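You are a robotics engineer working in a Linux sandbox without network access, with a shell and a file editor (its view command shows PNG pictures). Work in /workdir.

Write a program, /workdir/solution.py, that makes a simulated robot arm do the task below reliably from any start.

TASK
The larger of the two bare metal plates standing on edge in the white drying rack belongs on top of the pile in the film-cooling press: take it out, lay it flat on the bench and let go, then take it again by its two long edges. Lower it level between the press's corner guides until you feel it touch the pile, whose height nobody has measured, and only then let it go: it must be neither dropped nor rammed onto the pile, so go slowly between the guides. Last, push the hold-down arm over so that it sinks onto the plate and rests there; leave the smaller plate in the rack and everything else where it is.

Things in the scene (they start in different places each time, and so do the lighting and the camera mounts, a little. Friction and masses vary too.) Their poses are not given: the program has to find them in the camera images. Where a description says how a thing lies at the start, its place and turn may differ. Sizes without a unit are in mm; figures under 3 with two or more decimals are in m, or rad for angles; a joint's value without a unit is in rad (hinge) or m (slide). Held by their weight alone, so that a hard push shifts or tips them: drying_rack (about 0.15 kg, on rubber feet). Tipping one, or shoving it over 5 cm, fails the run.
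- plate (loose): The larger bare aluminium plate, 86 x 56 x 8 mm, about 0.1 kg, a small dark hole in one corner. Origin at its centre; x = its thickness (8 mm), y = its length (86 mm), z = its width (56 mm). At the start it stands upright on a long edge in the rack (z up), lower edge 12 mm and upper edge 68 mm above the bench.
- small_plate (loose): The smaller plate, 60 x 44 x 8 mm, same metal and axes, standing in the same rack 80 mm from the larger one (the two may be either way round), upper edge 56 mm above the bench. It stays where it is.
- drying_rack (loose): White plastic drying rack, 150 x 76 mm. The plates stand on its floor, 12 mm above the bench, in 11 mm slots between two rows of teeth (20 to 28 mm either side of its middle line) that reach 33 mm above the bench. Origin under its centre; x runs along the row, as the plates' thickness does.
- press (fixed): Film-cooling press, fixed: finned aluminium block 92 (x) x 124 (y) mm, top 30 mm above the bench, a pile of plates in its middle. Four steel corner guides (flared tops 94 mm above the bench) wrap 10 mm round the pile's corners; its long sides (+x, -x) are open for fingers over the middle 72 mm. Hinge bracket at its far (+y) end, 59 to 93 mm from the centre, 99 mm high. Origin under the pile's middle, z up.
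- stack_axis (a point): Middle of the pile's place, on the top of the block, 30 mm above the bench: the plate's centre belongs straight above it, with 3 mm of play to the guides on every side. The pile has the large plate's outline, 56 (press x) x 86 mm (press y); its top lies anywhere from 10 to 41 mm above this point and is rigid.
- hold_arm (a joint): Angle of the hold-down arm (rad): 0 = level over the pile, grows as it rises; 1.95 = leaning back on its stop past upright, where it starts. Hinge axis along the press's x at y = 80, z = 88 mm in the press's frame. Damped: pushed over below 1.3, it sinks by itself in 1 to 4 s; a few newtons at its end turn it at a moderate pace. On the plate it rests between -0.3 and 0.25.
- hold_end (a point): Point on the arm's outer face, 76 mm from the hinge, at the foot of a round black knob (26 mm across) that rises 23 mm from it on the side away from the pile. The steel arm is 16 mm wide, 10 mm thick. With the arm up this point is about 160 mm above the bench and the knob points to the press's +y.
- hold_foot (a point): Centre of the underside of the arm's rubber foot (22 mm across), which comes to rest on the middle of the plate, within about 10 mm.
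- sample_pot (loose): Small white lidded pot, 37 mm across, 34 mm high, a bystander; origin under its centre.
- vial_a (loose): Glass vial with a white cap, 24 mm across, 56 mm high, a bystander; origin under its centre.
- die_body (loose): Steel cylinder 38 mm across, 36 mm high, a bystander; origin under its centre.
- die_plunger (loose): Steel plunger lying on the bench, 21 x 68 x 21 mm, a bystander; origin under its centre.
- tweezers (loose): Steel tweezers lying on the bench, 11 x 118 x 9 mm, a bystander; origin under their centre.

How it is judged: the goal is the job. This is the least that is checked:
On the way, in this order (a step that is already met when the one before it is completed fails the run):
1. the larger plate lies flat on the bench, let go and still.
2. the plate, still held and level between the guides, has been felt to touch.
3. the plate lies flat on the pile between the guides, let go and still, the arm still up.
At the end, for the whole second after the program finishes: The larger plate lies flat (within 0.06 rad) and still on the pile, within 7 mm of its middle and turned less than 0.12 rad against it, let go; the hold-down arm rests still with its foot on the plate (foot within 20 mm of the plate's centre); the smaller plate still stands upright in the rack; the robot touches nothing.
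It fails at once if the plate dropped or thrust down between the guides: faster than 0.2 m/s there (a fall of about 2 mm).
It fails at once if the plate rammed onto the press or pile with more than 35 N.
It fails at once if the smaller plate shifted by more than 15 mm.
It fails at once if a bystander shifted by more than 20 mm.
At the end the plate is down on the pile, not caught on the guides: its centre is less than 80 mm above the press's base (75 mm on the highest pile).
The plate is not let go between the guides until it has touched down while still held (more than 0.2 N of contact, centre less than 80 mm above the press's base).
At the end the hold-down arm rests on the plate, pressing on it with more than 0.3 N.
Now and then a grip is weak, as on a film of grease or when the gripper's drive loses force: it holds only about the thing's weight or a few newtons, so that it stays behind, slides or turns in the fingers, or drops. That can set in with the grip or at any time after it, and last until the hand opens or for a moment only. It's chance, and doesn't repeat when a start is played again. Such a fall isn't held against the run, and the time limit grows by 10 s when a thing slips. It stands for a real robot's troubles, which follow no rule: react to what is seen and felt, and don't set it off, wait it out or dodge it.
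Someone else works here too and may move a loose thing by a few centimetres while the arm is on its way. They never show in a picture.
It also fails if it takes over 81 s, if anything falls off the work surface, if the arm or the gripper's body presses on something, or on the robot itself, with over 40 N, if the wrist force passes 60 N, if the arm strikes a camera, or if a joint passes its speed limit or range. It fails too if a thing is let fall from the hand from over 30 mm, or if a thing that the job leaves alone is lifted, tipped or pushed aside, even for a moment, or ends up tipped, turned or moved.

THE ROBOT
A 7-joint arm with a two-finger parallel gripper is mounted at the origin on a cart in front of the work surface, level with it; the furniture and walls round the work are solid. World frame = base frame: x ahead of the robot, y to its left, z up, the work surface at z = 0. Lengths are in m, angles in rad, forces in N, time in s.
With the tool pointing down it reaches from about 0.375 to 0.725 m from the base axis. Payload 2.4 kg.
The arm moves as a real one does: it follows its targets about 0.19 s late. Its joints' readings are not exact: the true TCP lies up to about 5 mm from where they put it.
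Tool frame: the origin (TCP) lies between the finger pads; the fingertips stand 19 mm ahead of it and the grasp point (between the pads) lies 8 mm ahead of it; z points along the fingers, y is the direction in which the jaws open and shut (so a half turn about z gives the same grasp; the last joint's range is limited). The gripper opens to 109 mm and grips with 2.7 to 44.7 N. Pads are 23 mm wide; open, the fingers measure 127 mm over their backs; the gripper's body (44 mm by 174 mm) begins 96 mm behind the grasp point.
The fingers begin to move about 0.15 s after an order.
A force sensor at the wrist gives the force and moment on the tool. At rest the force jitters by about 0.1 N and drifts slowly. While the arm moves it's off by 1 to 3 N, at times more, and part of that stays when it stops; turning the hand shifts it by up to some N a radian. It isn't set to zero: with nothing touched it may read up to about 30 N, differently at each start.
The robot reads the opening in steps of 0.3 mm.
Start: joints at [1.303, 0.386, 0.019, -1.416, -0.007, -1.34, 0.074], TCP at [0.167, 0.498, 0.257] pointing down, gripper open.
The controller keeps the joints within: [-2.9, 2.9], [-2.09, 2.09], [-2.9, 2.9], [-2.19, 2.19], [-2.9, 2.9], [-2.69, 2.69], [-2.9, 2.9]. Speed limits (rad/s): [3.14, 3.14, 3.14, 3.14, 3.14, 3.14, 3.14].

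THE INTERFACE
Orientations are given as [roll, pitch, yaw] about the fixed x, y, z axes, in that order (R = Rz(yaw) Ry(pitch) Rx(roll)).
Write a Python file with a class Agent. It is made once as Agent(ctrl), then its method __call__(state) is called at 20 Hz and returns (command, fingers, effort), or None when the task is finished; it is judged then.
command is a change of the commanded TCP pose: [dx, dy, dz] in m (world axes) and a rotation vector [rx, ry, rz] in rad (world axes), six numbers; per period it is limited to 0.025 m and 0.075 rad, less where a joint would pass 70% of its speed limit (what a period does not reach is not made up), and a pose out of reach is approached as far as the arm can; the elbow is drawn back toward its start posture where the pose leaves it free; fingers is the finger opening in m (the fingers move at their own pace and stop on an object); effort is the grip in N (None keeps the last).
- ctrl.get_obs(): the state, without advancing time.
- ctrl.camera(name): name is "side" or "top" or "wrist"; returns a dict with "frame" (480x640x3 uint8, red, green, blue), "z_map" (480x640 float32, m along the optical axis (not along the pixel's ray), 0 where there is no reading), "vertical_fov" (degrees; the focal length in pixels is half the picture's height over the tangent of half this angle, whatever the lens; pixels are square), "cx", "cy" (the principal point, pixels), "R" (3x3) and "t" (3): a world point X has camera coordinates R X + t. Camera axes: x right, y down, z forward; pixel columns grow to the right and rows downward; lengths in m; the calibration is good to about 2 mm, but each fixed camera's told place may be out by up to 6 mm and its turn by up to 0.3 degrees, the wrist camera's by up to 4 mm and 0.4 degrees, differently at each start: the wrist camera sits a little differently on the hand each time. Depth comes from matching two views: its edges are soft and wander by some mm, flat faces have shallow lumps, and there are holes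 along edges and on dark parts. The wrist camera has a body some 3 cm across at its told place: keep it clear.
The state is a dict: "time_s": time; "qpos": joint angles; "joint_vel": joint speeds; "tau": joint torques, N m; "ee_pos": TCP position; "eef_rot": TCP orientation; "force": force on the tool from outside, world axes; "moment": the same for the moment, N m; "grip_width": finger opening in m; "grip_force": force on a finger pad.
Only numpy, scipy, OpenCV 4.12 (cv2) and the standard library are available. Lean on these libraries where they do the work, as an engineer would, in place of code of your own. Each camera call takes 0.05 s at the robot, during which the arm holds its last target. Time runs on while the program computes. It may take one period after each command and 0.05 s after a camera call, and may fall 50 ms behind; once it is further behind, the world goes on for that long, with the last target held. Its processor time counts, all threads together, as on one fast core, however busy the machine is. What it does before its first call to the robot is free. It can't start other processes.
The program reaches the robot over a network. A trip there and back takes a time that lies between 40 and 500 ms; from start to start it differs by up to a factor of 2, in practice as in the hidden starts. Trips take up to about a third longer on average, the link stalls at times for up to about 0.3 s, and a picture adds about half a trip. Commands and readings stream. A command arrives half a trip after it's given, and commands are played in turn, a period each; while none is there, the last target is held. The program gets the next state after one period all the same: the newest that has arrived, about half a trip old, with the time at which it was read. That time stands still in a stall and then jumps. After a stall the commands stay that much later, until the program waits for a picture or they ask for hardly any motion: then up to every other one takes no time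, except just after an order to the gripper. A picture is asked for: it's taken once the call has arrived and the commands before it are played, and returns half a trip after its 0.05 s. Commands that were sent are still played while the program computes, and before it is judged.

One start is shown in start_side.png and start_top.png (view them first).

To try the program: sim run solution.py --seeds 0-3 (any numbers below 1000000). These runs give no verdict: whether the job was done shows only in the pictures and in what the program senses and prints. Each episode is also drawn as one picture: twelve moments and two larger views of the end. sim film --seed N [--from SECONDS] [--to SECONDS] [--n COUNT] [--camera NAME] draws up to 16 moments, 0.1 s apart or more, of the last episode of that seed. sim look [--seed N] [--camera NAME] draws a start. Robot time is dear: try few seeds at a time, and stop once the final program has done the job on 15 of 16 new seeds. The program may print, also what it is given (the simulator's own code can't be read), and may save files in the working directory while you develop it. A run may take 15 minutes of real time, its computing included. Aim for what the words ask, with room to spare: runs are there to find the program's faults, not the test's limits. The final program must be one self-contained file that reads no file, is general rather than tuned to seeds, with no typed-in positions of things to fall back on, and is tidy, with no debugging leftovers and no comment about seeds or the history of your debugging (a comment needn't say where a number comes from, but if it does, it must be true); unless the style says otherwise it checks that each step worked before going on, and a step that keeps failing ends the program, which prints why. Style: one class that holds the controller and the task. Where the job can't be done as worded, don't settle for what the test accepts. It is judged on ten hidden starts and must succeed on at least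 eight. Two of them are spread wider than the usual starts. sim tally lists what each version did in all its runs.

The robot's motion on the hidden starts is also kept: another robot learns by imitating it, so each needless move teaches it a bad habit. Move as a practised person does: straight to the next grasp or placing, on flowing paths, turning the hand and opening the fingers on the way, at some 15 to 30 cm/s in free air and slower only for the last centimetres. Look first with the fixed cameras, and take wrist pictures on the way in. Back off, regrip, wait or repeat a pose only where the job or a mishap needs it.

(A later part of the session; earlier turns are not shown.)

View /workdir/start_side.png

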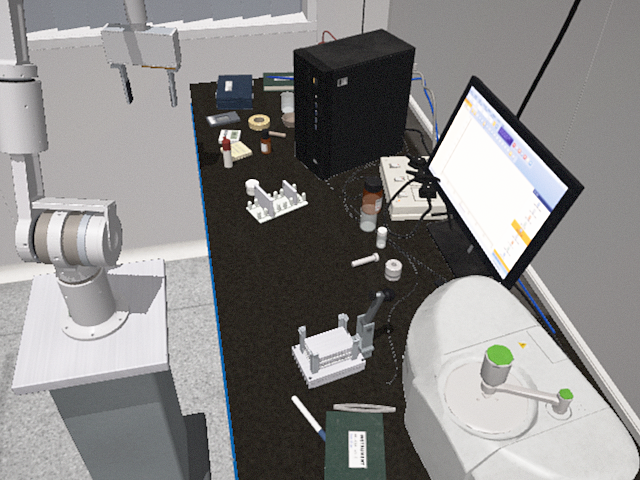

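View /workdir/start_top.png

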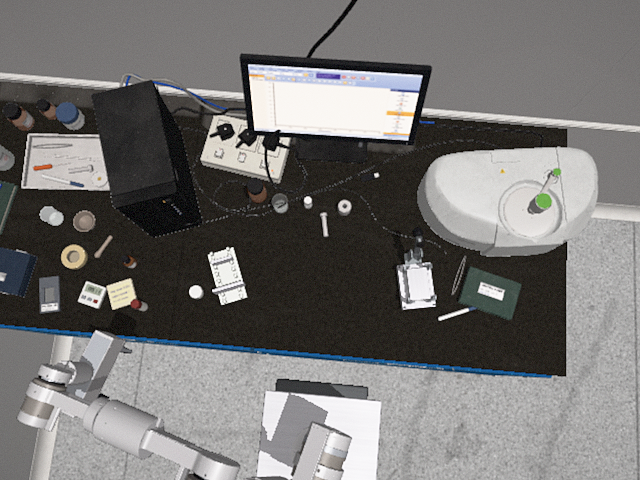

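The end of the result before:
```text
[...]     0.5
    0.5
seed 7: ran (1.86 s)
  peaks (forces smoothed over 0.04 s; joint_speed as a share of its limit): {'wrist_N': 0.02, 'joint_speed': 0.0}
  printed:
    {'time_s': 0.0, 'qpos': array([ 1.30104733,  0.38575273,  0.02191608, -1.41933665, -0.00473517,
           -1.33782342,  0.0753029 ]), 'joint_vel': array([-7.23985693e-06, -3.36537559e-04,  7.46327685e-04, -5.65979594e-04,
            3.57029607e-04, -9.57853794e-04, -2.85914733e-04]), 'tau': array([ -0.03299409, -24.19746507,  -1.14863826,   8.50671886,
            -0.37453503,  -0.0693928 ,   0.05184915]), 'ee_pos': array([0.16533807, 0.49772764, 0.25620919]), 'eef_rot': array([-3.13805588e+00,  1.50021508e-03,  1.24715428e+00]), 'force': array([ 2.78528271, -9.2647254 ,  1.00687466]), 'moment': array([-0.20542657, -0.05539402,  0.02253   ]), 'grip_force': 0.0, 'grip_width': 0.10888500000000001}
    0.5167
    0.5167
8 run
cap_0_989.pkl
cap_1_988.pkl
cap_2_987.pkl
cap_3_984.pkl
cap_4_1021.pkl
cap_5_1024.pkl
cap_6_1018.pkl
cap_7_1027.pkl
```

```bash
cd /workdir; cat > viz.py <<'E'
import numpy as np, cv2, pickle, glob
from scipy.spatial.transform import Rotation as Ro
np.set_printoptions(precision=4,suppress=True,linewidth=160)
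def cloud(c):
    z=c['z_map']; f=240/np.tan(np.radians(c['vertical_fov'])/2)
    v,u=np.mgrid[:480,:640]
    P=np.stack([(u-c['cx'])/f*z,(v-c['cy'])/f*z,z],-1)
    return (P-c['t'])@c['R'], z>0
def ortho(c,x0=.25,x1=.85,y0=-.45,y1=.45,res=.001,zmax=.12):
    P,ok=cloud(c); p=P[ok]; col=c['frame'][ok]
    o=np.argsort(p[:,2]); p=p[o]; col=col[o]
    i=((x1-p[:,0])/res).astype(int); j=((y1-p[:,1])/res).astype(int)
    H,W=int((x1-x0)/res),int((y1-y0)/res)
    m=(i>=0)&(i<H)&(j>=0)&(j<W)
    h=np.zeros((H,W),np.uint8); h[i[m],j[m]]=np.clip((p[m,2]+.01)/zmax*255,1,255)
    return h
def hm(c,zmax=.12):
    P,ok=cloud(c)
    h=cv2.applyColorMap(np.clip((P[...,2]+.01)/zmax*255,0,255).astype(np.uint8),cv2.COLORMAP_TURBO); h[~ok]=0
    return h
E
python3 -c "
from viz import *
fs=sorted(glob.glob('d/cap*'))
for f in fs:
  d=pickle.load(open(f,'rb'))
  for n in ('top','side','wrist'):
    c=d[n]
    if f==fs[0]: print(n,c['vertical_fov'],c['cx'],c['cy'],-c['R'].T@c['t'],c['R'],c.keys())
  o=d['obs'];R=Ro.from_euler('xyz',o['eef_rot']).as_matrix()
  c=d['wrist'];print(R.T@(-c['R'].T@c['t']-o['ee_pos']),(c['R']@R)[2])
print(c['R']@R)
d=pickle.load(open(fs[0],'rb'))
r=[]
for n,sl in (('top',np.s_[150:350,170:490]),('side',np.s_[170:410,170:490])):
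  c=d[n]; r.append(cv2.resize(np.hstack([c['frame'][...,::-1][sl],hm(c)[sl]]),None,fx=3,fy=3,interpolation=cv2.INTER_NEAREST))
cv2.imwrite('m.png',np.vstack(r))
"
```

View /workdir/m.png

```text
top 43.2860896645905 316.9007421068214 240.05690389257157 [0.2233 0.0334 1.709 ] [[-0.0123 -0.9999 -0.004 ]
 [-0.9824  0.0128 -0.1865]
 [ 0.1865  0.0017 -0.9825]] dict_keys(['frame', 'z_map', 'vertical_fov', 'cx', 'cy', 'R', 't'])
side 44.181813408688114 326.99779089203116 239.94537549481302 [ 0.26   -0.9393  0.9837] [[ 0.9666 -0.2551  0.0231]
 [-0.1495 -0.6352 -0.7577]
 [ 0.208   0.729  -0.6521]] dict_keys(['frame', 'z_map', 'vertical_fov', 'cx', 'cy', 'R', 't'])
wrist 65.72996906666964 321.59151275208046 244.96277692531436 [0.1935 0.5587 0.4157] [[ 0.9482 -0.3176 -0.0036]
 [-0.3087 -0.9241  0.2253]
 [-0.0749 -0.2125 -0.9743]] dict_keys(['frame', 'z_map', 'vertical_fov', 'cx', 'cy', 'R', 't'])
[ 0.0665  0.0068 -0.1596] [-0.224   0.0001  0.9746]
[ 0.0665  0.0068 -0.1595] [-0.224   0.      0.9746]
[ 0.0666  0.0068 -0.1596] [-0.224   0.      0.9746]
[ 0.0666  0.0068 -0.1595] [-0.2239  0.0001  0.9746]
[ 0.0666  0.0068 -0.1596] [-0.2239  0.      0.9746]
[ 0.0666  0.0068 -0.1595] [-0.224   0.      0.9746]
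[ 0.0665  0.0068 -0.1595] [-0.224   0.      0.9746]
[ 0.0666  0.0068 -0.1596] [-0.2239  0.0001  0.9746]
[[ 0.0004  1.      0.    ]
 [-0.9746  0.0004 -0.2239]
 [-0.2239  0.0001  0.9746]]
```

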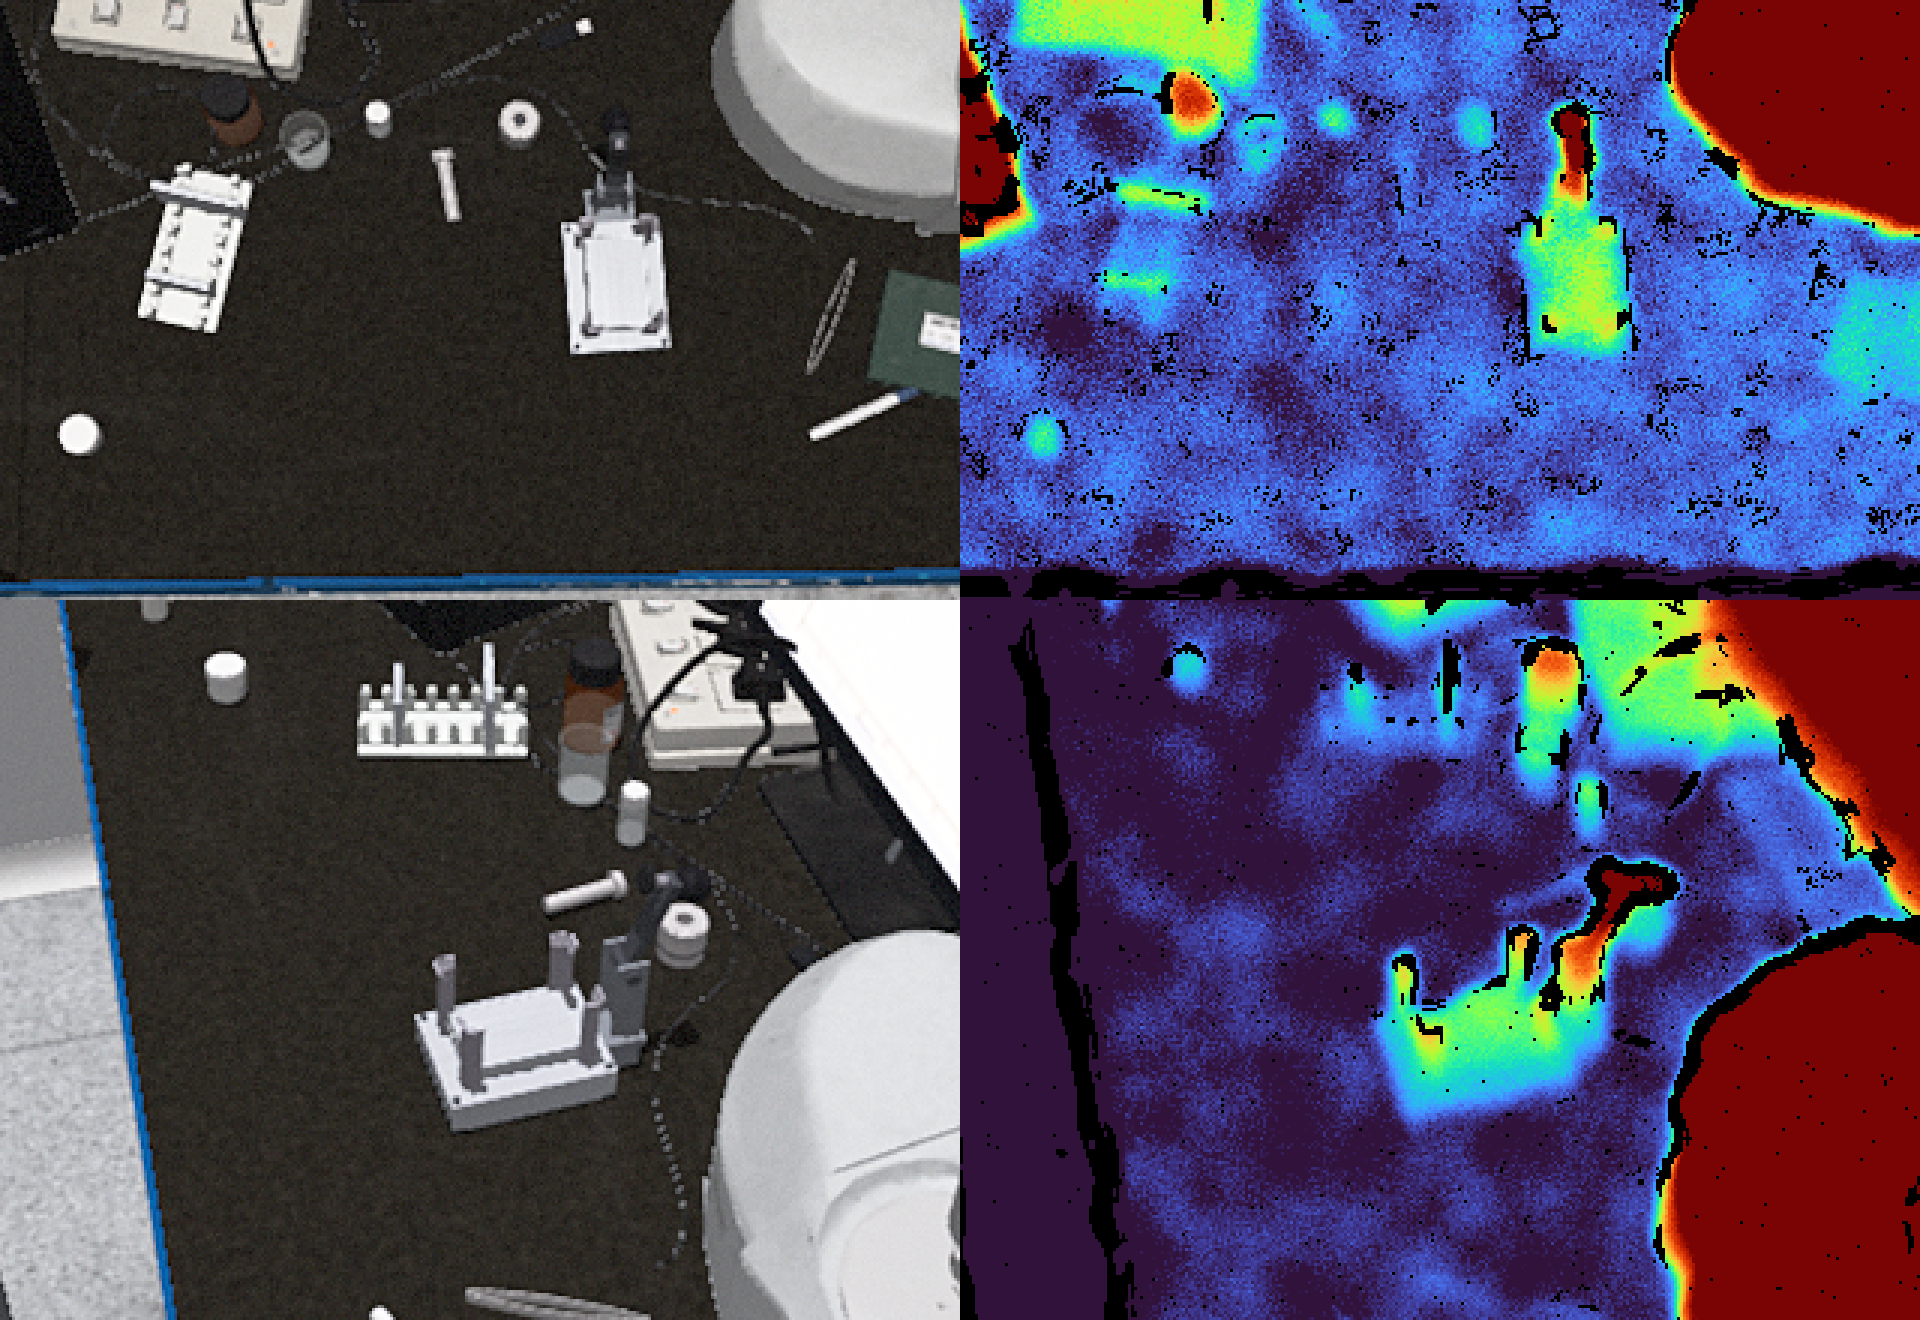

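```bash
cd /workdir; cat > ex1.py <<'E'
import numpy as np, pickle, os
from scipy.spatial.transform import Rotation as Ro
def down(yaw,tilt=0): return Ro.from_euler('z',yaw)*Ro.from_euler('y',tilt)*Ro.from_euler('x',np.pi)
class Agent:
    def __init__(s, ctrl):
        s.c=ctrl; o=ctrl.get_obs(); s.p=o['ee_pos'].copy(); s.R=Ro.from_euler('xyz',o['eef_rot'])
        s.log=[]; s.pics=[]; s.w=.109; s.g=s.run(); s.st=o
    def mv(s,p,R,T):
        p0=s.p.copy(); R0=s.R; rv=(R*R0.inv()).as_rotvec(); n=int(T*20)
        for i in range(1,n+1):
            u=i/n; u=u*u*(3-2*u)
            pn=p0+(np.array(p)-p0)*u; Rn=Ro.from_rotvec(rv*u)*R0
            c=np.r_[pn-s.p,(Rn*s.R.inv()).as_rotvec()]; s.p=pn; s.R=Rn
            yield c
        for i in range(20): yield np.zeros(6)
        print(s.st['time_s'],s.p,s.st['ee_pos']-s.p,(Ro.from_euler('xyz',s.st['eef_rot'])*s.R.inv()).as_rotvec(),s.st['qpos'],s.st['force'])
    def pic(s,n='wrist'):
        c=s.c.camera(n); c['obs']=s.c.get_obs(); c['name']=n; s.pics.append(c)
    def run(s):
        np.set_printoptions(precision=4,suppress=True,linewidth=200)
        s.pic('top'); s.pic('side')
        yield from s.mv([.46,.2,.2],down(0.2),2.5); s.pic()
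        yield from s.mv([.48,.2,.13],down(0.2),1); s.pic()
        yield from s.mv([.45,-.2,.22],down(-0.1),2.5); s.pic()
        yield from s.mv([.45,-.2,.15],down(-0.1),1); s.pic()
        yield from s.mv([.42,0,.15],down(0),1.5); s.pic()
        yield from s.mv([.42,0,.04],down(0),1.5); s.pic()
        s.w=.056
        yield from s.mv([.42,0,.12],down(0),1); s.pic()
        s.w=.0
        yield from s.mv([.42,0,.12],down(-1.57),2); s.pic()
        s.w=.086
        yield from s.mv([.42,0,.12],down(-1.57,.8),2); s.pic(); s.pic('side'); s.pic('top')
        yield from s.mv([.42,0,.12],down(0,.6),2.5); s.pic(); s.pic('side')
        yield from s.mv([.55,0,.12],down(0,-.6),2.5); s.pic(); s.pic('side')
        pickle.dump((s.log,s.pics),open('d/ex1.pkl','wb'))
    def __call__(s, st):
        s.st=st
        c=next(s.g,None)
        if c is None: return None
        s.log.append((st,s.p.copy(),s.R.as_rotvec(),s.w))
        return c,s.w,20
E
sim run ex1.py --seeds 0
```

```text
seed 0: stopped at 16.32 s: the force at the wrist passed 60 N (16.32 s)
  peaks (forces smoothed over 0.04 s; joint_speed as a share of its limit): {'wrist_N': 60.03, 'joint_speed': 0.24}
  printed:
    3.7667 [0.46 0.2  0.2 ] [0.0014 0.0002 0.0012] [-0.0032 -0.0021  0.0009] [ 0.6099  0.4155 -0.1839 -1.5597  0.076  -1.1731  0.2111] [  5.503    9.4456 -16.8447]
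    5.925 [0.48 0.2  0.13] [0.0011 0.0001 0.0003] [-0.0041 -0.0006  0.001 ] [ 0.5249  0.5027 -0.0889 -1.6283  0.0457 -1.0139  0.2218] [  6.1727   9.2603 -16.4304]
    9.5833 [ 0.45 -0.2   0.22] [0.0015 0.0001 0.0013] [-0.0037 -0.0009  0.001 ] [-0.2449  0.3701 -0.1375 -1.5606  0.0497 -1.2122 -0.2915] [  5.8857   8.985  -16.8   ]
    11.7917 [ 0.45 -0.2   0.15] [0.0011 0.0002 0.0002] [-0.003   0.001   0.0009] [-0.286   0.4266 -0.0796 -1.6888  0.0347 -1.0276 -0.2774] [  6.0179   9.0682 -17.1942]
    14.45 [0.42 0.   0.15] [0.0005 0.0001 0.0015] [-0.0035 -0.0016  0.0009] [ 0.1091  0.2798 -0.0267 -1.9039  0.0046 -0.9566  0.08  ] [  5.5818   9.1217 -16.5772]
seed 0 drawn, picture: /workdir/pics/film_9_0.png
1 run
```

View /workdir/pics/film_9_0.png

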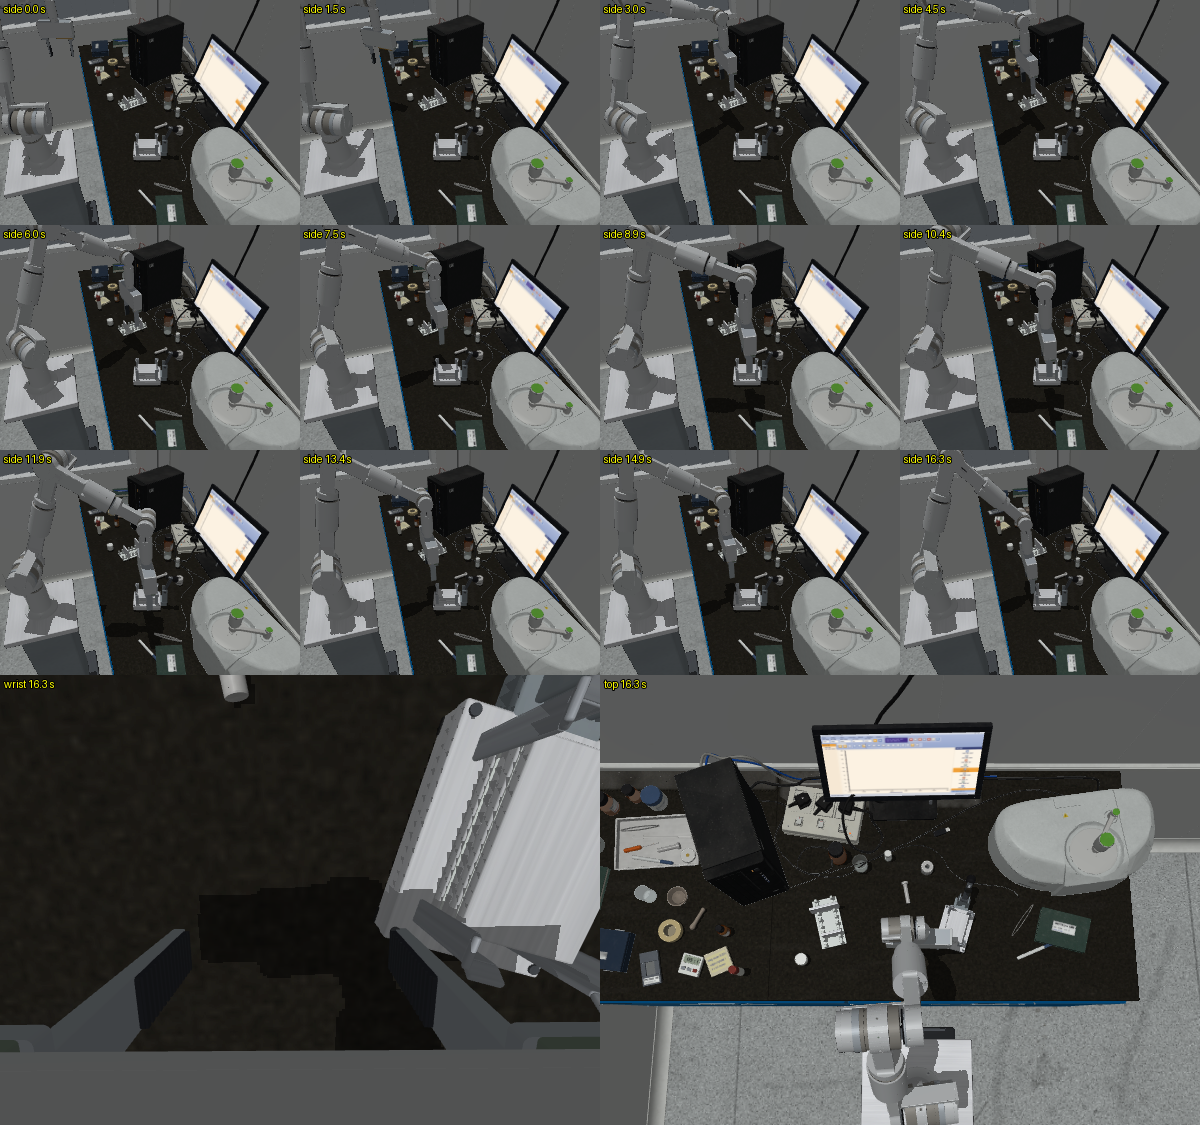

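```bash
cd /workdir; cat > co.py <<'E'
from viz import *
import time
def project(c,X):
    q=X@c['R'].T+c['t']; f=240/np.tan(np.radians(c['vertical_fov'])/2)
    return q[...,:2]/q[...,2:]*f+[c['cx'],c['cy']]
RES=.003
xs=np.arange(.26,.80,RES); ys=np.arange(-.5,.5,RES)
def rect(c,z,img):
    X,Y=np.meshgrid(xs,ys,indexing='ij')
    uv=project(c,np.stack([X,Y,np.full_like(X,z)],-1)).astype(np.float32)
    return cv2.remap(img,uv[...,0],uv[...,1],cv2.INTER_LINEAR)
def find(c,z,L,W):
    g=c['frame'].min(2).astype(np.float32)
    b=np.clip((rect(c,z,g)-50)/60,0,1)
    k=np.arange(-35,36)*RES; X,Y=np.meshgrid(k,k,indexing='ij'); best=(-9,)
    for a in np.radians(np.arange(-90,90,5)):
        u=abs(X*np.cos(a)+Y*np.sin(a))-L/2; v=abs(-X*np.sin(a)+Y*np.cos(a))-W/2
        d=np.maximum(u,v); i=d<0; o=(d>.003)&(d<.015)
        K=(i/i.sum()-o/o.sum()).astype(np.float32)
        s=cv2.filter2D(b,-1,K); j=np.unravel_index(s.argmax(),s.shape)
        if s[j]>best[0]: best=(s[j],xs[j[0]],ys[j[1]],a)
    return np.array(best)
if __name__=='__main__':
  for f in sorted(glob.glob('d/cap*')):
    d=pickle.load(open(f,'rb')); t=time.process_time()
    print(find(d['top'],.012,.15,.076),find(d['top'],.03,.124,.092),time.process_time()-t)
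E
python3 co.py
python3 - <<'E'
import re
s=open('ex1.py').read()
a=s.index("        yield from s.mv([.46,.2,.2]"); b=s.index("        pickle.dump")
s=s[:a]+'''        _,rx,ry,ra=find(s.pics[0],.012,.15,.076); _,px,py,pa=find(s.pics[0],.03,.124,.092)
        print(rx,ry,ra,px,py,pa)
        yield from s.mv([rx-.03,ry,.14],down(ra),2.5); s.pic()
        yield from s.mv([px-.03,py,.22],down(pa),2.); s.pic()
        yield from s.mv([px-.01,py,.14],down(pa),1); s.pic()
        yield from s.mv([px-.01,py,.125],down(pa),.5); s.pic()
        s.w=.056
        yield from s.mv([.42,0.05,.2],down(0),1.5); s.pic()
        s.w=.0
        yield from s.mv([.42,0.05,.2],down(1.57),2); s.pic()
        s.w=.086
        yield from s.mv([.42,0.05,.2],down(1.57,.8),2); s.pic(); s.pic('side'); s.pic('top')
        yield from s.mv([.40,0.05,.2],down(0,.5),2.5); s.pic(); s.pic('side')
        yield from s.mv([.55,0.05,.2],down(0,-.6),2.5); s.pic(); s.pic('side')
'''+s[b:]
s="import sys; sys.path.insert(0,'/workdir')\nfrom co import find\n"+s
open('ex1.py','w').write(s)
E
sim run ex1.py --seeds 0
```

```text
[ 0.9262  0.572   0.271  -0.2618] [ 0.8609  0.527  -0.128   0.0873] 0.375439604
[0.9033 0.539  0.259  0.0873] [ 0.902   0.479  -0.173  -0.2618] 0.31796309499999986
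[ 0.9707  0.539   0.172  -0.7854] [ 0.9141  0.521  -0.065   0.2618] 0.3510172199999999
[0.9386 0.497  0.262  0.2618] [ 0.8961  0.476  -0.113  -0.2618] 0.35862792099999985
[0.9515 0.458  0.076  0.5236] [ 0.8684  0.521  -0.206  -0.0873] 0.35856043300000007
[0.9333 0.437  0.298  0.2618] [ 0.8352  0.56   -0.218  -0.0873] 0.3642249709999996
[ 0.9489  0.509   0.124  -0.3491] [ 0.8801  0.518  -0.101  -0.2618] 0.3522854099999999
[ 0.9303  0.512   0.22   -0.1745] [ 0.8349  0.527  -0.263   0.2618] 0.327502333
seed 0: ran (29.64 s, 0.28 s of it while the program computed)
  peaks (forces smoothed over 0.04 s; joint_speed as a share of its limit): {'wrist_N': 0.95, 'joint_speed': 0.37}
  printed:
    0.4970000000000002 0.2620000000000007 0.2617993877991494 0.4760000000000002 -0.11299999999999966 -0.2617993877991494
    3.9833 [0.467 0.262 0.14 ] [0.0014 0.0002 0.0011] [-0.0031 -0.0023  0.0009] [ 0.6729  0.5305 -0.1442 -1.5543  0.0789 -1.0624  0.2472] [  5.4908   9.4352 -16.6394]
    7.1417 [ 0.446 -0.113  0.22 ] [0.0014 0.0002 0.0013] [-0.0039 -0.0005  0.001 ] [-0.0066  0.3208 -0.2141 -1.6407  0.0684 -1.1864  0.0252] [  5.6127   9.1768 -16.5458]
    9.3 [ 0.466 -0.113  0.14 ] [0.0011 0.0001 0.0004] [-0.0037  0.0013  0.0008] [-0.0775  0.4217 -0.115  -1.7339  0.0516 -0.9897  0.0501] [  5.7276   8.7004 -16.4904]
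    10.9583 [ 0.466 -0.113  0.125] [0.0011 0.0002 0.0006] [-0.0036  0.001   0.0009] [-0.1006  0.4337 -0.0829 -1.7604  0.0382 -0.9495  0.0628] [  5.9735   9.0222 -16.6292]
    13.6417 [0.42 0.05 0.2 ] [0.0013 0.0002 0.002 ] [-0.0032 -0.0034  0.0009] [ 0.2087  0.2246 -0.004  -1.8131 -0.0033 -1.1012  0.2054] [  5.5978   8.8185 -16.9754]
    16.8 [0.42 0.05 0.2 ] [ 0.0006 -0.      0.0017] [ 0.0013 -0.0039  0.001 ] [ 0.1399  0.2111  0.0754 -1.8288 -0.0172 -1.0982 -1.3496] [  4.9373  10.1886 -16.8125]
    20.0083 [0.42 0.05 0.2 ] [0.0012 0.     0.0013] [ 0.0012 -0.0019  0.003 ] [ 0.7065  0.5033 -0.0895 -1.7742 -0.5909 -1.4212 -0.6938] [  4.718   10.0402 -17.3403]
    23.9667 [0.4  0.05 0.2 ] [0.0012 0.0002 0.0012] [-0.0027 -0.0014  0.0025] [ 0.246   0.5474 -0.1441 -1.4538  0.1212 -1.6435  0.08  ] [  5.583    9.2503 -17.2759]
    27.775 [0.55 0.05 0.2 ] [0.0008 0.     0.0008] [-0.0038 -0.0003 -0.0012] [ 0.4787  0.2539 -0.2955 -2.0175 -0.175  -0.2973  0.3664] [  5.5773   9.27   -16.2722]
seed 0 drawn, picture: /workdir/pics/film_10_0.png
1 run
```

```bash
cd /workdir; python3 -c "
from viz import *
log,pics=pickle.load(open('d/ex1.pkl','rb'))
print([p['name'] for p in pics])
r=[np.vstack([c['frame'][...,::-1],hm(c)]) for c in pics[2:5]]
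cv2.imwrite('m.png',np.hstack(r))
r=[c['frame'][...,::-1] for c in pics[6:15]]
cv2.imwrite('m2.png',np.vstack([np.hstack(r[i:i+3]) for i in (0,3,6)]))
"
```

View /workdir/m.png

View /workdir/m2.png

```text
['top', 'side', 'wrist', 'wrist', 'wrist', 'wrist', 'wrist', 'wrist', 'wrist', 'side', 'top', 'wrist', 'side', 'wrist', 'side']
```

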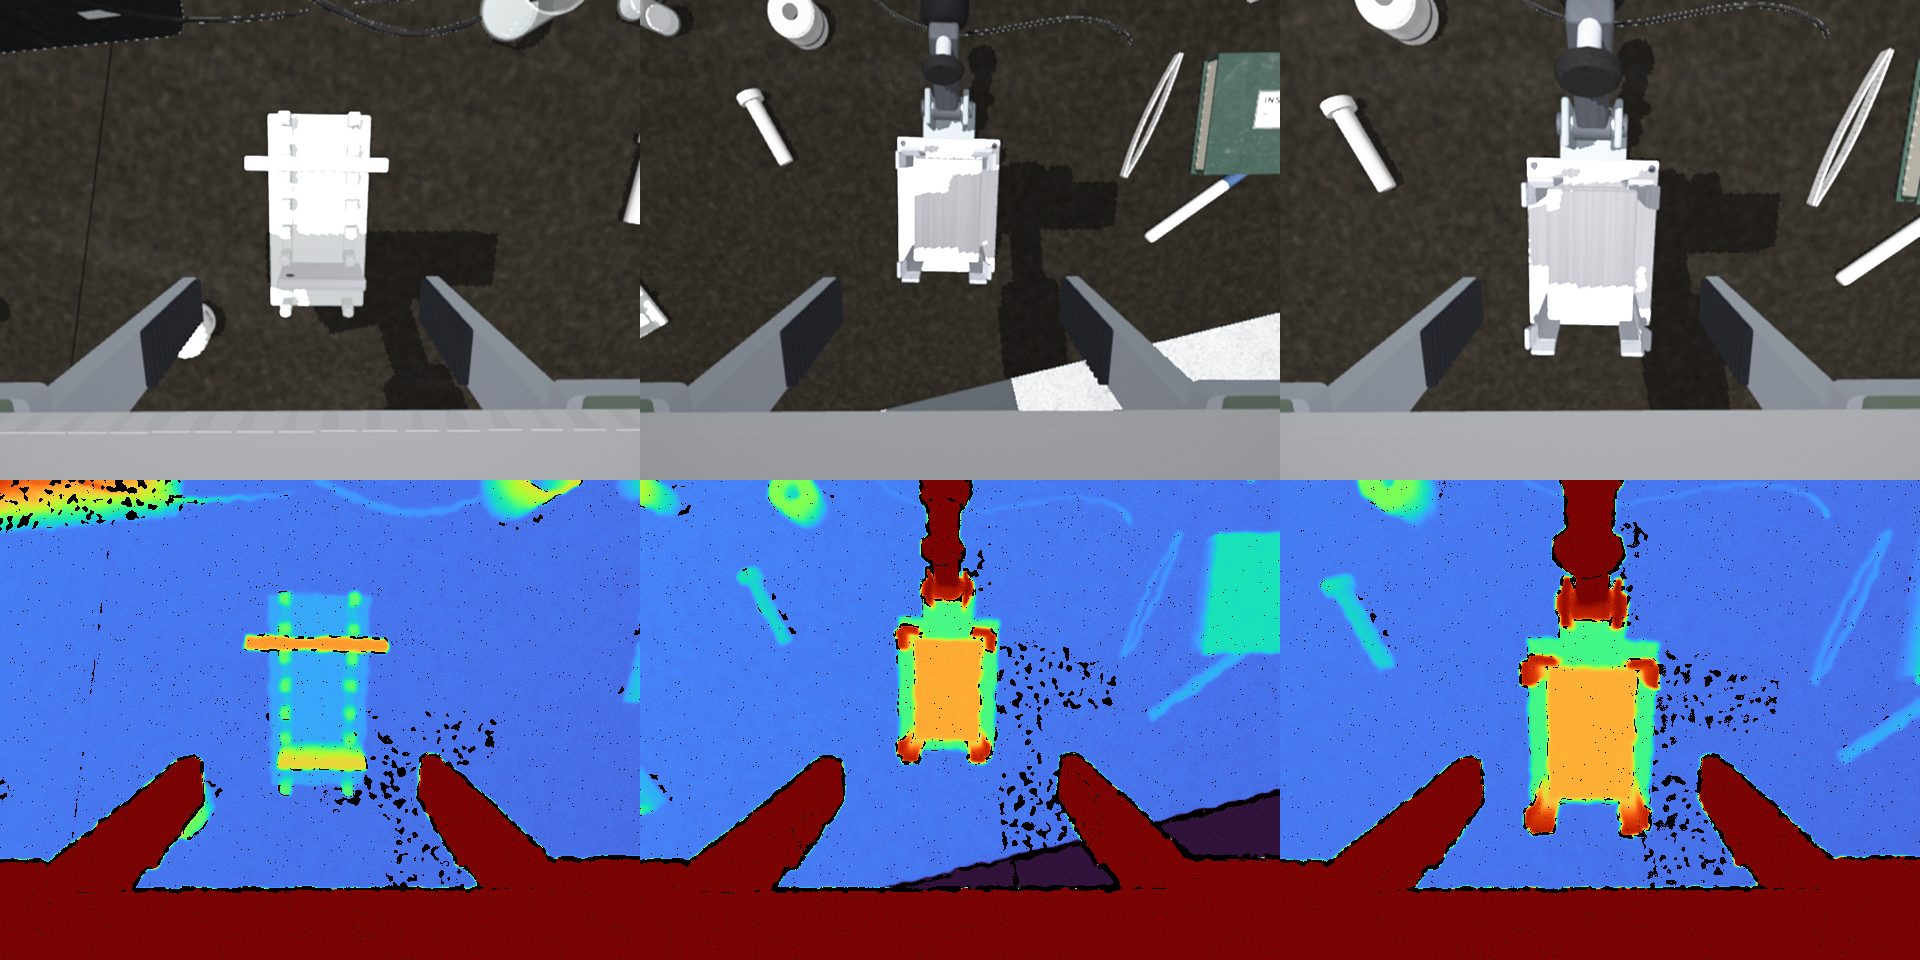

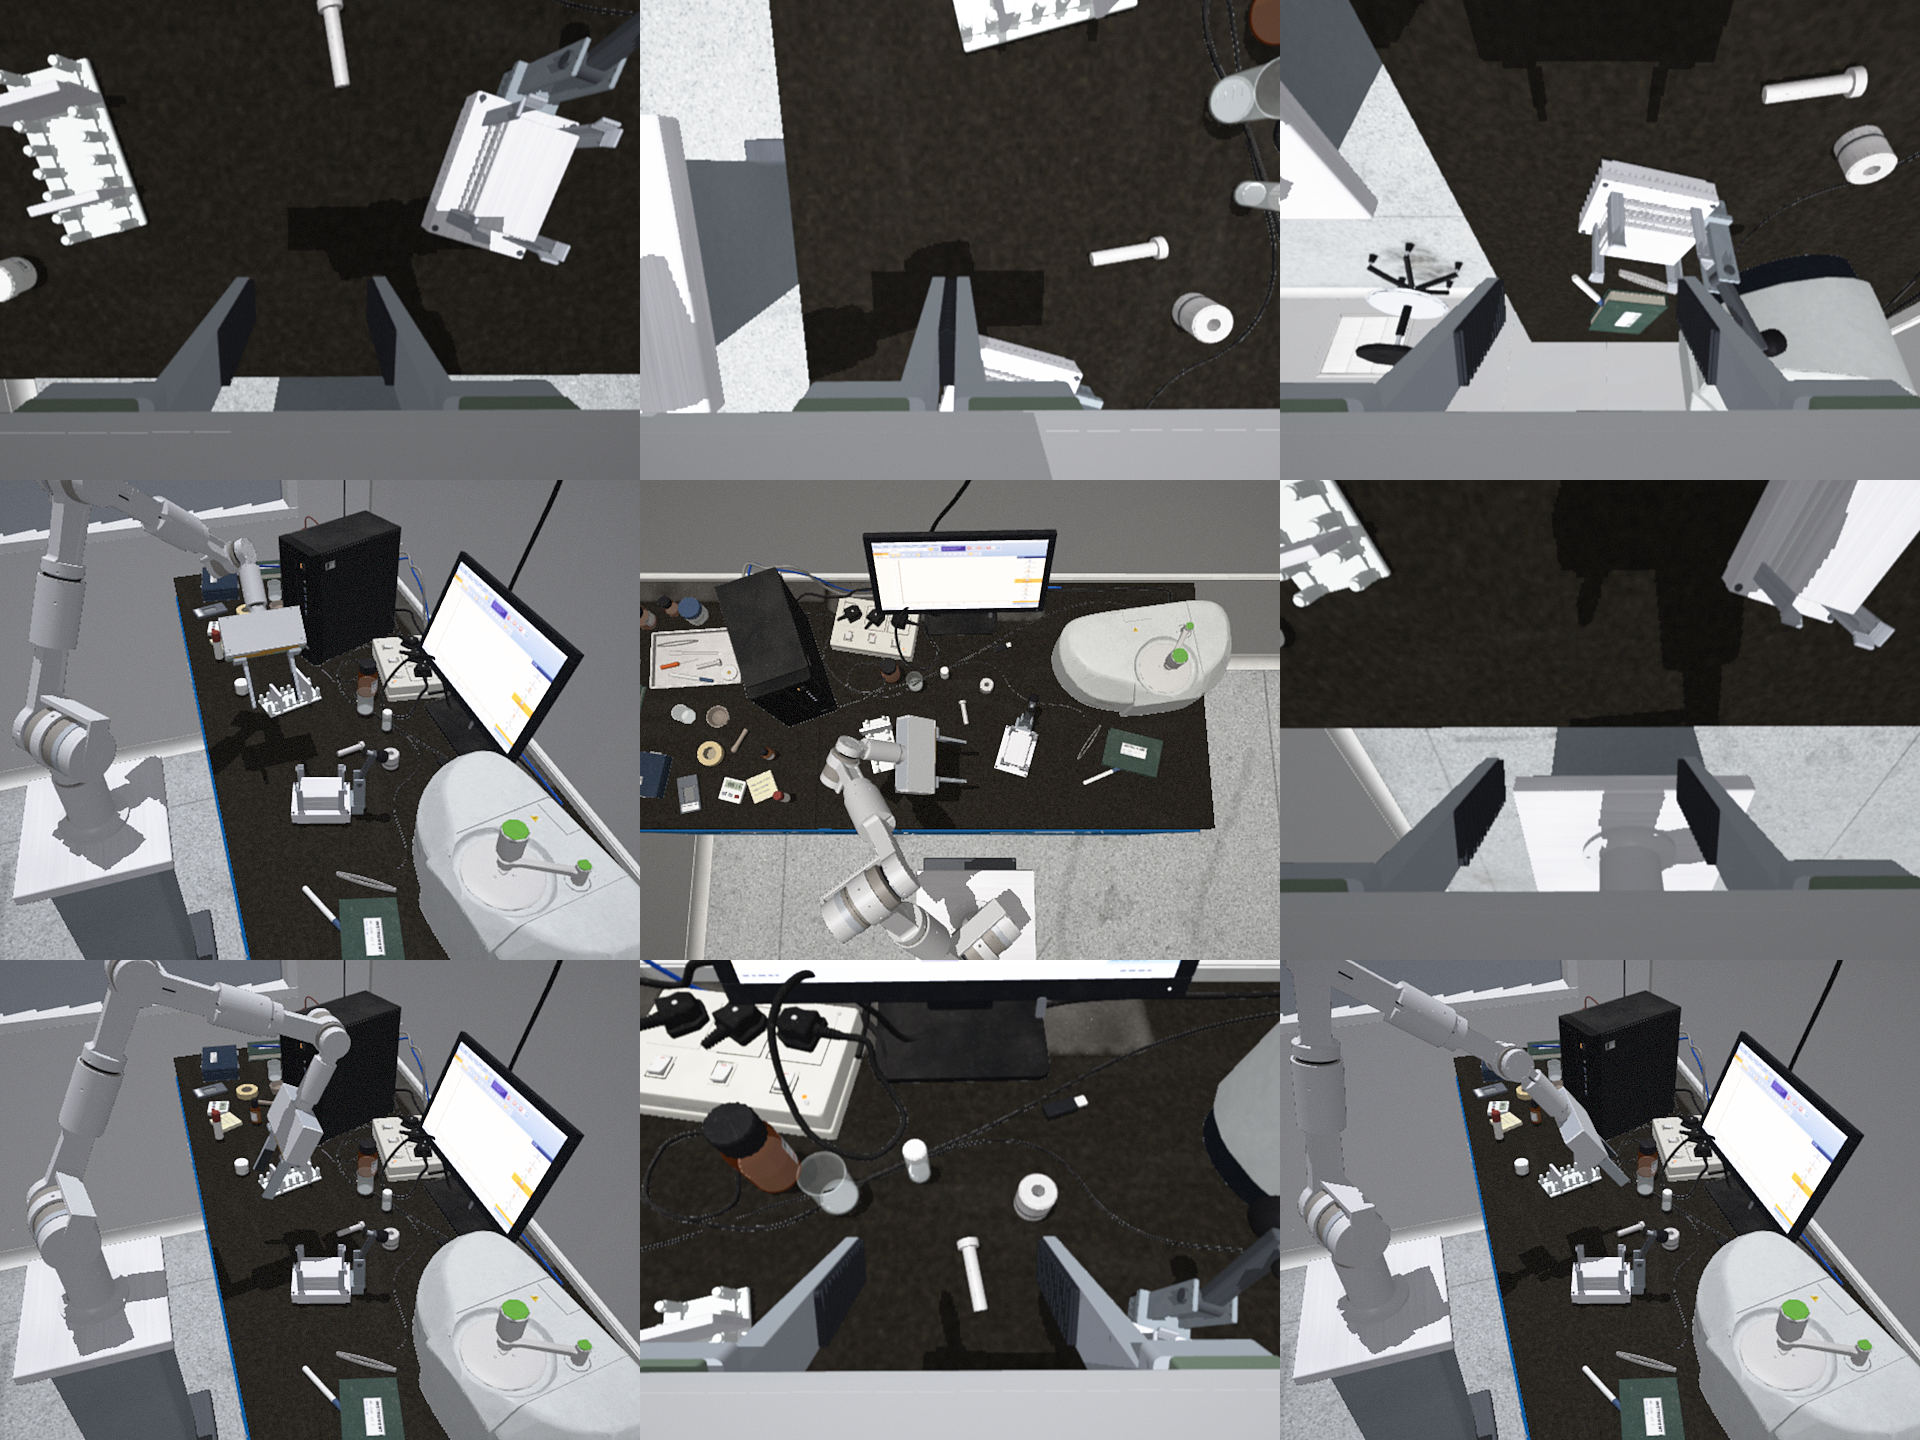

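```bash
cd /workdir; cat > kin.py <<'E'
from viz import *
from scipy.optimize import least_squares
log,pics=pickle.load(open('d/ex1.pkl','rb'))
Q=np.array([l[0]['qpos'] for l in log]); P=np.array([l[0]['ee_pos'] for l in log]); E=Ro.from_euler('xyz',[l[0]['eef_rot'] for l in log])
import itertools
def fk(q,x,sg):
    n=len(q); R=np.tile(np.eye(3),(n,1,1)); p=np.zeros((n,3))
    for i in range(7):
        p=p+R@np.array([x[2*i],0,x[2*i+1]])+(R@np.array([0,x[16+i//2],0]) if i%2==0 else 0)
        ax=np.array([0,0,1.]) if i%2==0 else np.array([0,sg[i//2],0])
        R=R@Ro.from_rotvec(q[:,i:i+1]*ax).as_matrix()
    return p+R@np.array([x[14],0,x[15]]),R
for sg in itertools.product([1,-1],repeat=3):
    p,R=fk(Q,np.zeros(20),sg); D=Ro.from_matrix(R).inv()*E
    print(sg,D.mean().as_rotvec(),(D*D.mean().inv()).magnitude().max())
sg=(1,-1,-1)
r=least_squares(lambda x:np.r_[(fk(Q,x,sg)[0]-P).ravel(),1e-3*x],np.zeros(20)); print(r.x,np.abs(r.fun).max())
# force while moving
F=np.array([l[0]['force'] for l in log]); T=np.array([l[0]['time_s'] for l in log]); C=np.array([l[1] for l in log])
for i in range(0,130,3): print(i,T[i],C[i],P[i]-C[i],F[i]-F[0],Q[i,2])
# obstacles
c=pics[0]; Pw,ok=cloud(c); H=np.zeros((22,30))
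pts=np.vstack([cloud(c)[0][cloud(c)[1]] for c in pics[:2]])
from scipy.stats import binned_statistic_2d
xs=np.arange(.25,1.0,.04); ys=np.arange(-.6,.72,.04)
H=binned_statistic_2d(pts[:,0],pts[:,1],pts[:,2],lambda v:np.percentile(v,97) if len(v) else 0,bins=[xs,ys])[0]
print('     ',' '.join('%3d'%round(100*y+2) for y in ys[-2::-1]))
for i in range(len(xs)-2,-1,-1): print('%.2f '%(xs[i]+.02),' '.join('%3d'%max(0,round(100*h)) for h in np.nan_to_num(H[i,::-1])))
E
python3 kin.py
```

```text
(1, 1, 1) [-0.736   0.0224  3.0541] 1.5763991295170365
(1, 1, -1) [ 3.09    0.0057 -0.3668] 2.6707782632946344
(1, -1, 1) [2.8369 0.222  1.3313] 2.256520590813672
(1, -1, -1) [0.     0.     3.1416] 9.200547865834239e-16
(-1, 1, 1) [ 0.3448 -0.0192  3.1225] 1.4222081753343692
(-1, 1, -1) [ 2.5802  0.1318 -1.5601] 2.239577160058888
(-1, -1, 1) [3.0309 0.0391 0.1095] 2.691714063079272
(-1, -1, -1) [ 1.0285 -0.048   2.9042] 0.7747532952911415
[-0.      0.1129  0.      0.1129 -0.      0.2338  0.      0.2338 -0.      0.178   0.      0.178   0.      0.1598 -0.      0.1598  0.      0.0637 -0.0632
 -0.0361] 0.00023382491045282795
0 0.0 [0.1657 0.4975 0.2561] [-0.0004  0.0003  0.0001] [0. 0. 0.] 0.021972243324120896
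3 0.6333 [0.1708 0.4935 0.2541] [-0.0055  0.0043  0.0021] [-0.0443 -0.1412 -0.1605] 0.021915672273411874
6 0.7833 [0.1814 0.4852 0.2501] [-0.0156  0.0125  0.0065] [-0.5508  0.5925  0.1483] 0.019978426480757632
9 0.9333 [0.1967 0.4732 0.2442] [-0.0259  0.0205  0.0106] [-0.4533 -0.0691 -1.1642] 0.011799591226820923
12 1.0833 [0.2159 0.4582 0.2368] [-0.033   0.0266  0.0139] [-0.5728  1.1777  0.3051] -0.002940621192661673
15 1.2333 [0.2382 0.4408 0.2282] [-0.0392  0.0319  0.0167] [-0.2727  0.4897 -0.3986] -0.02211575515780271
18 1.3833 [0.2629 0.4215 0.2187] [-0.0443  0.0362  0.0189] [0.5475 1.8727 0.0183] -0.04493590412246671
21 1.5333 [0.2891 0.401  0.2085] [-0.0482  0.0393  0.0205] [-1.1467  1.0071 -0.7356] -0.06998486067456504
24 1.6833 [0.3162 0.3799 0.1981] [-0.0506  0.0413  0.0229] [-0.4476 -0.0388 -0.1527] -0.09615609095060841
27 1.8333 [0.3432 0.3588 0.1877] [-0.0516  0.0421  0.0235] [-0.0106  0.4235 -0.1417] -0.12151542012557434
30 1.9833 [0.3694 0.3383 0.1776] [-0.0512  0.0418  0.0235] [ 0.2777 -0.6371 -0.0619] -0.1446341757037215
33 2.1333 [0.3941 0.319  0.1681] [-0.0501  0.041   0.0229] [-0.2161  0.2258  0.6366] -0.16441263976574325
36 2.2833 [0.4164 0.3015 0.1595] [-0.0466  0.0379  0.0214] [1.521  1.3017 0.5151] -0.18089174999992316
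39 2.4333 [0.4356 0.2865 0.1521] [-0.0426  0.032   0.0183] [ 0.7817  0.0788 -1.2319] -0.1931236441562885
42 2.5833 [0.4509 0.2746 0.1462] [-0.0344  0.0252  0.0156] [ 0.4884  0.0152 -0.0184] -0.20081636238817713
45 2.7333 [0.4615 0.2663 0.1421] [-0.0258  0.0182  0.0123] [ 1.3465  0.2088 -1.626 ] -0.20454930378521485
48 2.8833 [0.4666 0.2623 0.1401] [-0.0155  0.0113  0.0083] [ 0.8625 -1.2927  0.0389] -0.20474086314538245
51 3.0333 [0.467 0.262 0.14 ] [-0.0054  0.0041  0.0041] [ 1.2706 -1.0775  0.5607] -0.201118472732615
54 3.1833 [0.467 0.262 0.14 ] [-0.0006  0.0012  0.0019] [ 0.5505 -0.8971 -0.4514] -0.1928268313185184
57 3.3333 [0.467 0.262 0.14 ] [0.0008 0.0006 0.0012] [ 0.4503 -0.4518 -0.1045] -0.18300796367536823
60 3.4833 [0.467 0.262 0.14 ] [0.0016 0.0008 0.0006] [ 0.0749 -0.1535  0.1226] -0.17314458384788023
63 3.6333 [0.467 0.262 0.14 ] [0.0018 0.0008 0.0004] [-0.0944 -0.4668 -0.6358] -0.16386765540140266
66 3.7833 [0.467 0.262 0.14 ] [0.0016 0.0005 0.0008] [ 0.2595 -0.7284 -0.2496] -0.15509836675879785
69 3.9333 [0.467 0.262 0.14 ] [0.0014 0.0003 0.0011] [ 0.1138 -0.3889 -0.6315] -0.14679746392593837
72 4.2417 [0.4667 0.256  0.1413] [ 0.0016  0.0061 -0.0001] [ 0.2106 -0.2774  0.1022] -0.132979386500506
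75 4.3917 [0.4657 0.2392 0.1449] [ 0.0022  0.0224 -0.0035] [ 0.1722 -0.1261 -0.4818] -0.13016387561291293
78 4.5417 [0.4643 0.2136 0.1503] [ 0.0021  0.0426 -0.0074] [ 1.0678  0.7589 -0.6211] -0.12861204204675517
81 4.6917 [0.4625 0.181  0.1573] [ 0.0037  0.0575 -0.0107] [-0.0313 -1.2423  0.2745] -0.13342860321756878
84 4.8417 [0.4604 0.1433 0.1653] [ 0.0052  0.0683 -0.0131] [ 0.419  -0.608  -0.1612] -0.14607880514135232
87 4.9917 [0.4581 0.1025 0.174 ] [ 0.0064  0.0764 -0.0148] [ 2.1418 -0.2502  0.0676] -0.16296760997401893
90 5.1417 [0.4557 0.0604 0.183 ] [ 0.0068  0.0809 -0.0158] [-1.8899 -1.5693 -3.3056] -0.18296097632907313
93 5.2917 [0.4534 0.019  0.1918] [ 0.007   0.0818 -0.0159] [ 1.4677 -1.5309 -0.7753] -0.20460914661223242
96 5.4417 [ 0.4512 -0.0199  0.2001] [ 0.007   0.0798 -0.0156] [ 0.0969 -0.5662  0.4865] -0.22569520364201442
99 5.5917 [ 0.4493 -0.0544  0.2075] [ 0.0057  0.0739 -0.0149] [-0.6686  0.21    0.9831] -0.24521906851441042
102 5.7417 [ 0.4477 -0.0826  0.2135] [ 0.0027  0.0628 -0.0135] [ 1.1649 -1.5421  1.1732] -0.26155085750858165
105 5.8917 [ 0.4466 -0.1025  0.2178] [ 0.0023  0.0478 -0.0105] [ 0.5631 -2.5347  0.9768] -0.2732826893953717
108 6.0417 [ 0.446  -0.1123  0.2199] [ 0.0011  0.0297 -0.0064] [ 1.3925 -1.5164  0.5006] -0.27893548410160496
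111 6.1917 [ 0.446 -0.113  0.22 ] [-0.0003  0.0103 -0.0015] [ 0.359  -2.0974  0.1138] -0.2795365250037404
114 6.3417 [ 0.446 -0.113  0.22 ] [0.0001 0.0015 0.0012] [ 0.5524 -1.0876  0.0086] -0.2726969937128553
117 6.4917 [ 0.446 -0.113  0.22 ] [0.0007 0.0004 0.0012] [ 0.475  -0.8223 -0.2793] -0.2607194230626234
120 6.6417 [ 0.446 -0.113  0.22 ] [0.0014 0.0003 0.0006] [ 0.638  -0.9178  0.1195] -0.24895762526962267
123 6.7917 [ 0.446 -0.113  0.22 ] [0.0022 0.0002 0.001 ] [ 0.3223 -0.7999 -0.2902] -0.2378068111667713
126 6.9417 [ 0.446 -0.113  0.22 ] [0.002  0.0002 0.0014] [ 0.3555 -0.5935 -0.1542] -0.22726610079236279
129 7.0917 [ 0.446 -0.113  0.22 ] [0.0015 0.0002 0.0013] [ 0.0848 -0.5785 -0.3577] -0.21726775566956277
       66  62  58  54  50  46  42  38  34  30  26  22  18  14  10   6   2  -2  -6 -10 -14 -18 -22 -26 -30 -34 -38 -42 -46 -50 -54 -58
0.95   18  19  20  21  14  12   8  21  24  34  35  34  35  35  35  35  56  35  35  36  35  35   3   3   2   3   2   4   4   2   1   2
0.91   18  23  23  29  19   5   5   6   6  26  32  33  31  31  32  32  31  31  30  30  30  30   7   2   2   2   3   4   4   3   6   3
0.87    0  31  31  34  34  30   3   7   8  15  22  22  20  20  21  21  20  20  20  19  19  20   4   3   3   3  12  15  16  17  18  18
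0.83   23  34  34  35  35  34   4   6   7   8  11  12  10   5   3  11   4   2   3   2   2  12  13  15  17  19  20  20  21  21  21  21
0.79   25  34  35  35  35  35   5   6   7   7   7   8   7   4   2   1   1   1   2   1   1   1  19  21  21  21  21  20  21  21  22  21
0.75    0  33  34  35  35  35  33   5   6   6   6   7   6   1   2   1   1   2   1   3   1   1  21  21  21  21  21  21  21  22  24  21
0.71    6  33  34  35  35  35  34   2   3   7  10  10   4   2   5   3   1   1   1   2   4  11  20  21  21  21  21  23  24  23  23  21
0.67   29  32  34  35  35  35  34  31   2   2   9   9   5   5   4   3   2   4   4   1   2   8  18  20  21  21  21  21  30  30  20  21
0.63    5  31  33  35  35  35  35  33   2   2   1   1   4   4   1   1   2   3   5   1   3   3   2  18  20  21  21  20  27  29  20  20
0.59    1   3  26  35  35  35  35  34   2   2   1   1   1   1   1   1   2   2   3   8  16   1   1   1  16  17  18  19  19  20  20  19
0.55    2   1   4  34  34  33  32   1   2   5   6   4   1   1   1   1   2   3   3  10  14   2   1   1   1   1   2  15  16   9   1   1
0.51    2   2   2   1   1   1   1   2   3   6   6   2   2   2   1   1   1   2   7   8   8   5   1   1   1   1   3   3   3   3   2   2
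0.47    2   5   7   2   1   1   1   2   2   4   5   5   1   1   1   1   2   2   6   7   7   3   1   1   1   2   3   3   3   4   2   1
0.43    2   2   2   2   1   2   1   1   2   3   4   3   1   1   1   1   2   2   8   8   8   3   1   1   1   2   3   3   4   4   2   2
0.39    3   3   3   3   1   1   1   3   4   2   2   2   1   1   1   1   1   1   1   3   4   1   1   1   2   2   1   2   2   2   1   2
0.35    3   4   5   9   8   1   1   2   4   1   1   1   1   1   1   1   1   1   1   1   1   1   1   1   1   1   1   2   2   2   1   1
0.31    2   2   2   2   1   1   1   2   2   1   1   1   1   1   1   1   1   1   1   1   1   1   2   2   1   1   1   1   2   1   1   1
0.27    2   3   2   1  41  14   1   1   1   1   1   1   1   1   1   1   1   1   1   1   1   1   1   1   2   1   1   1   1   1   1   1
```

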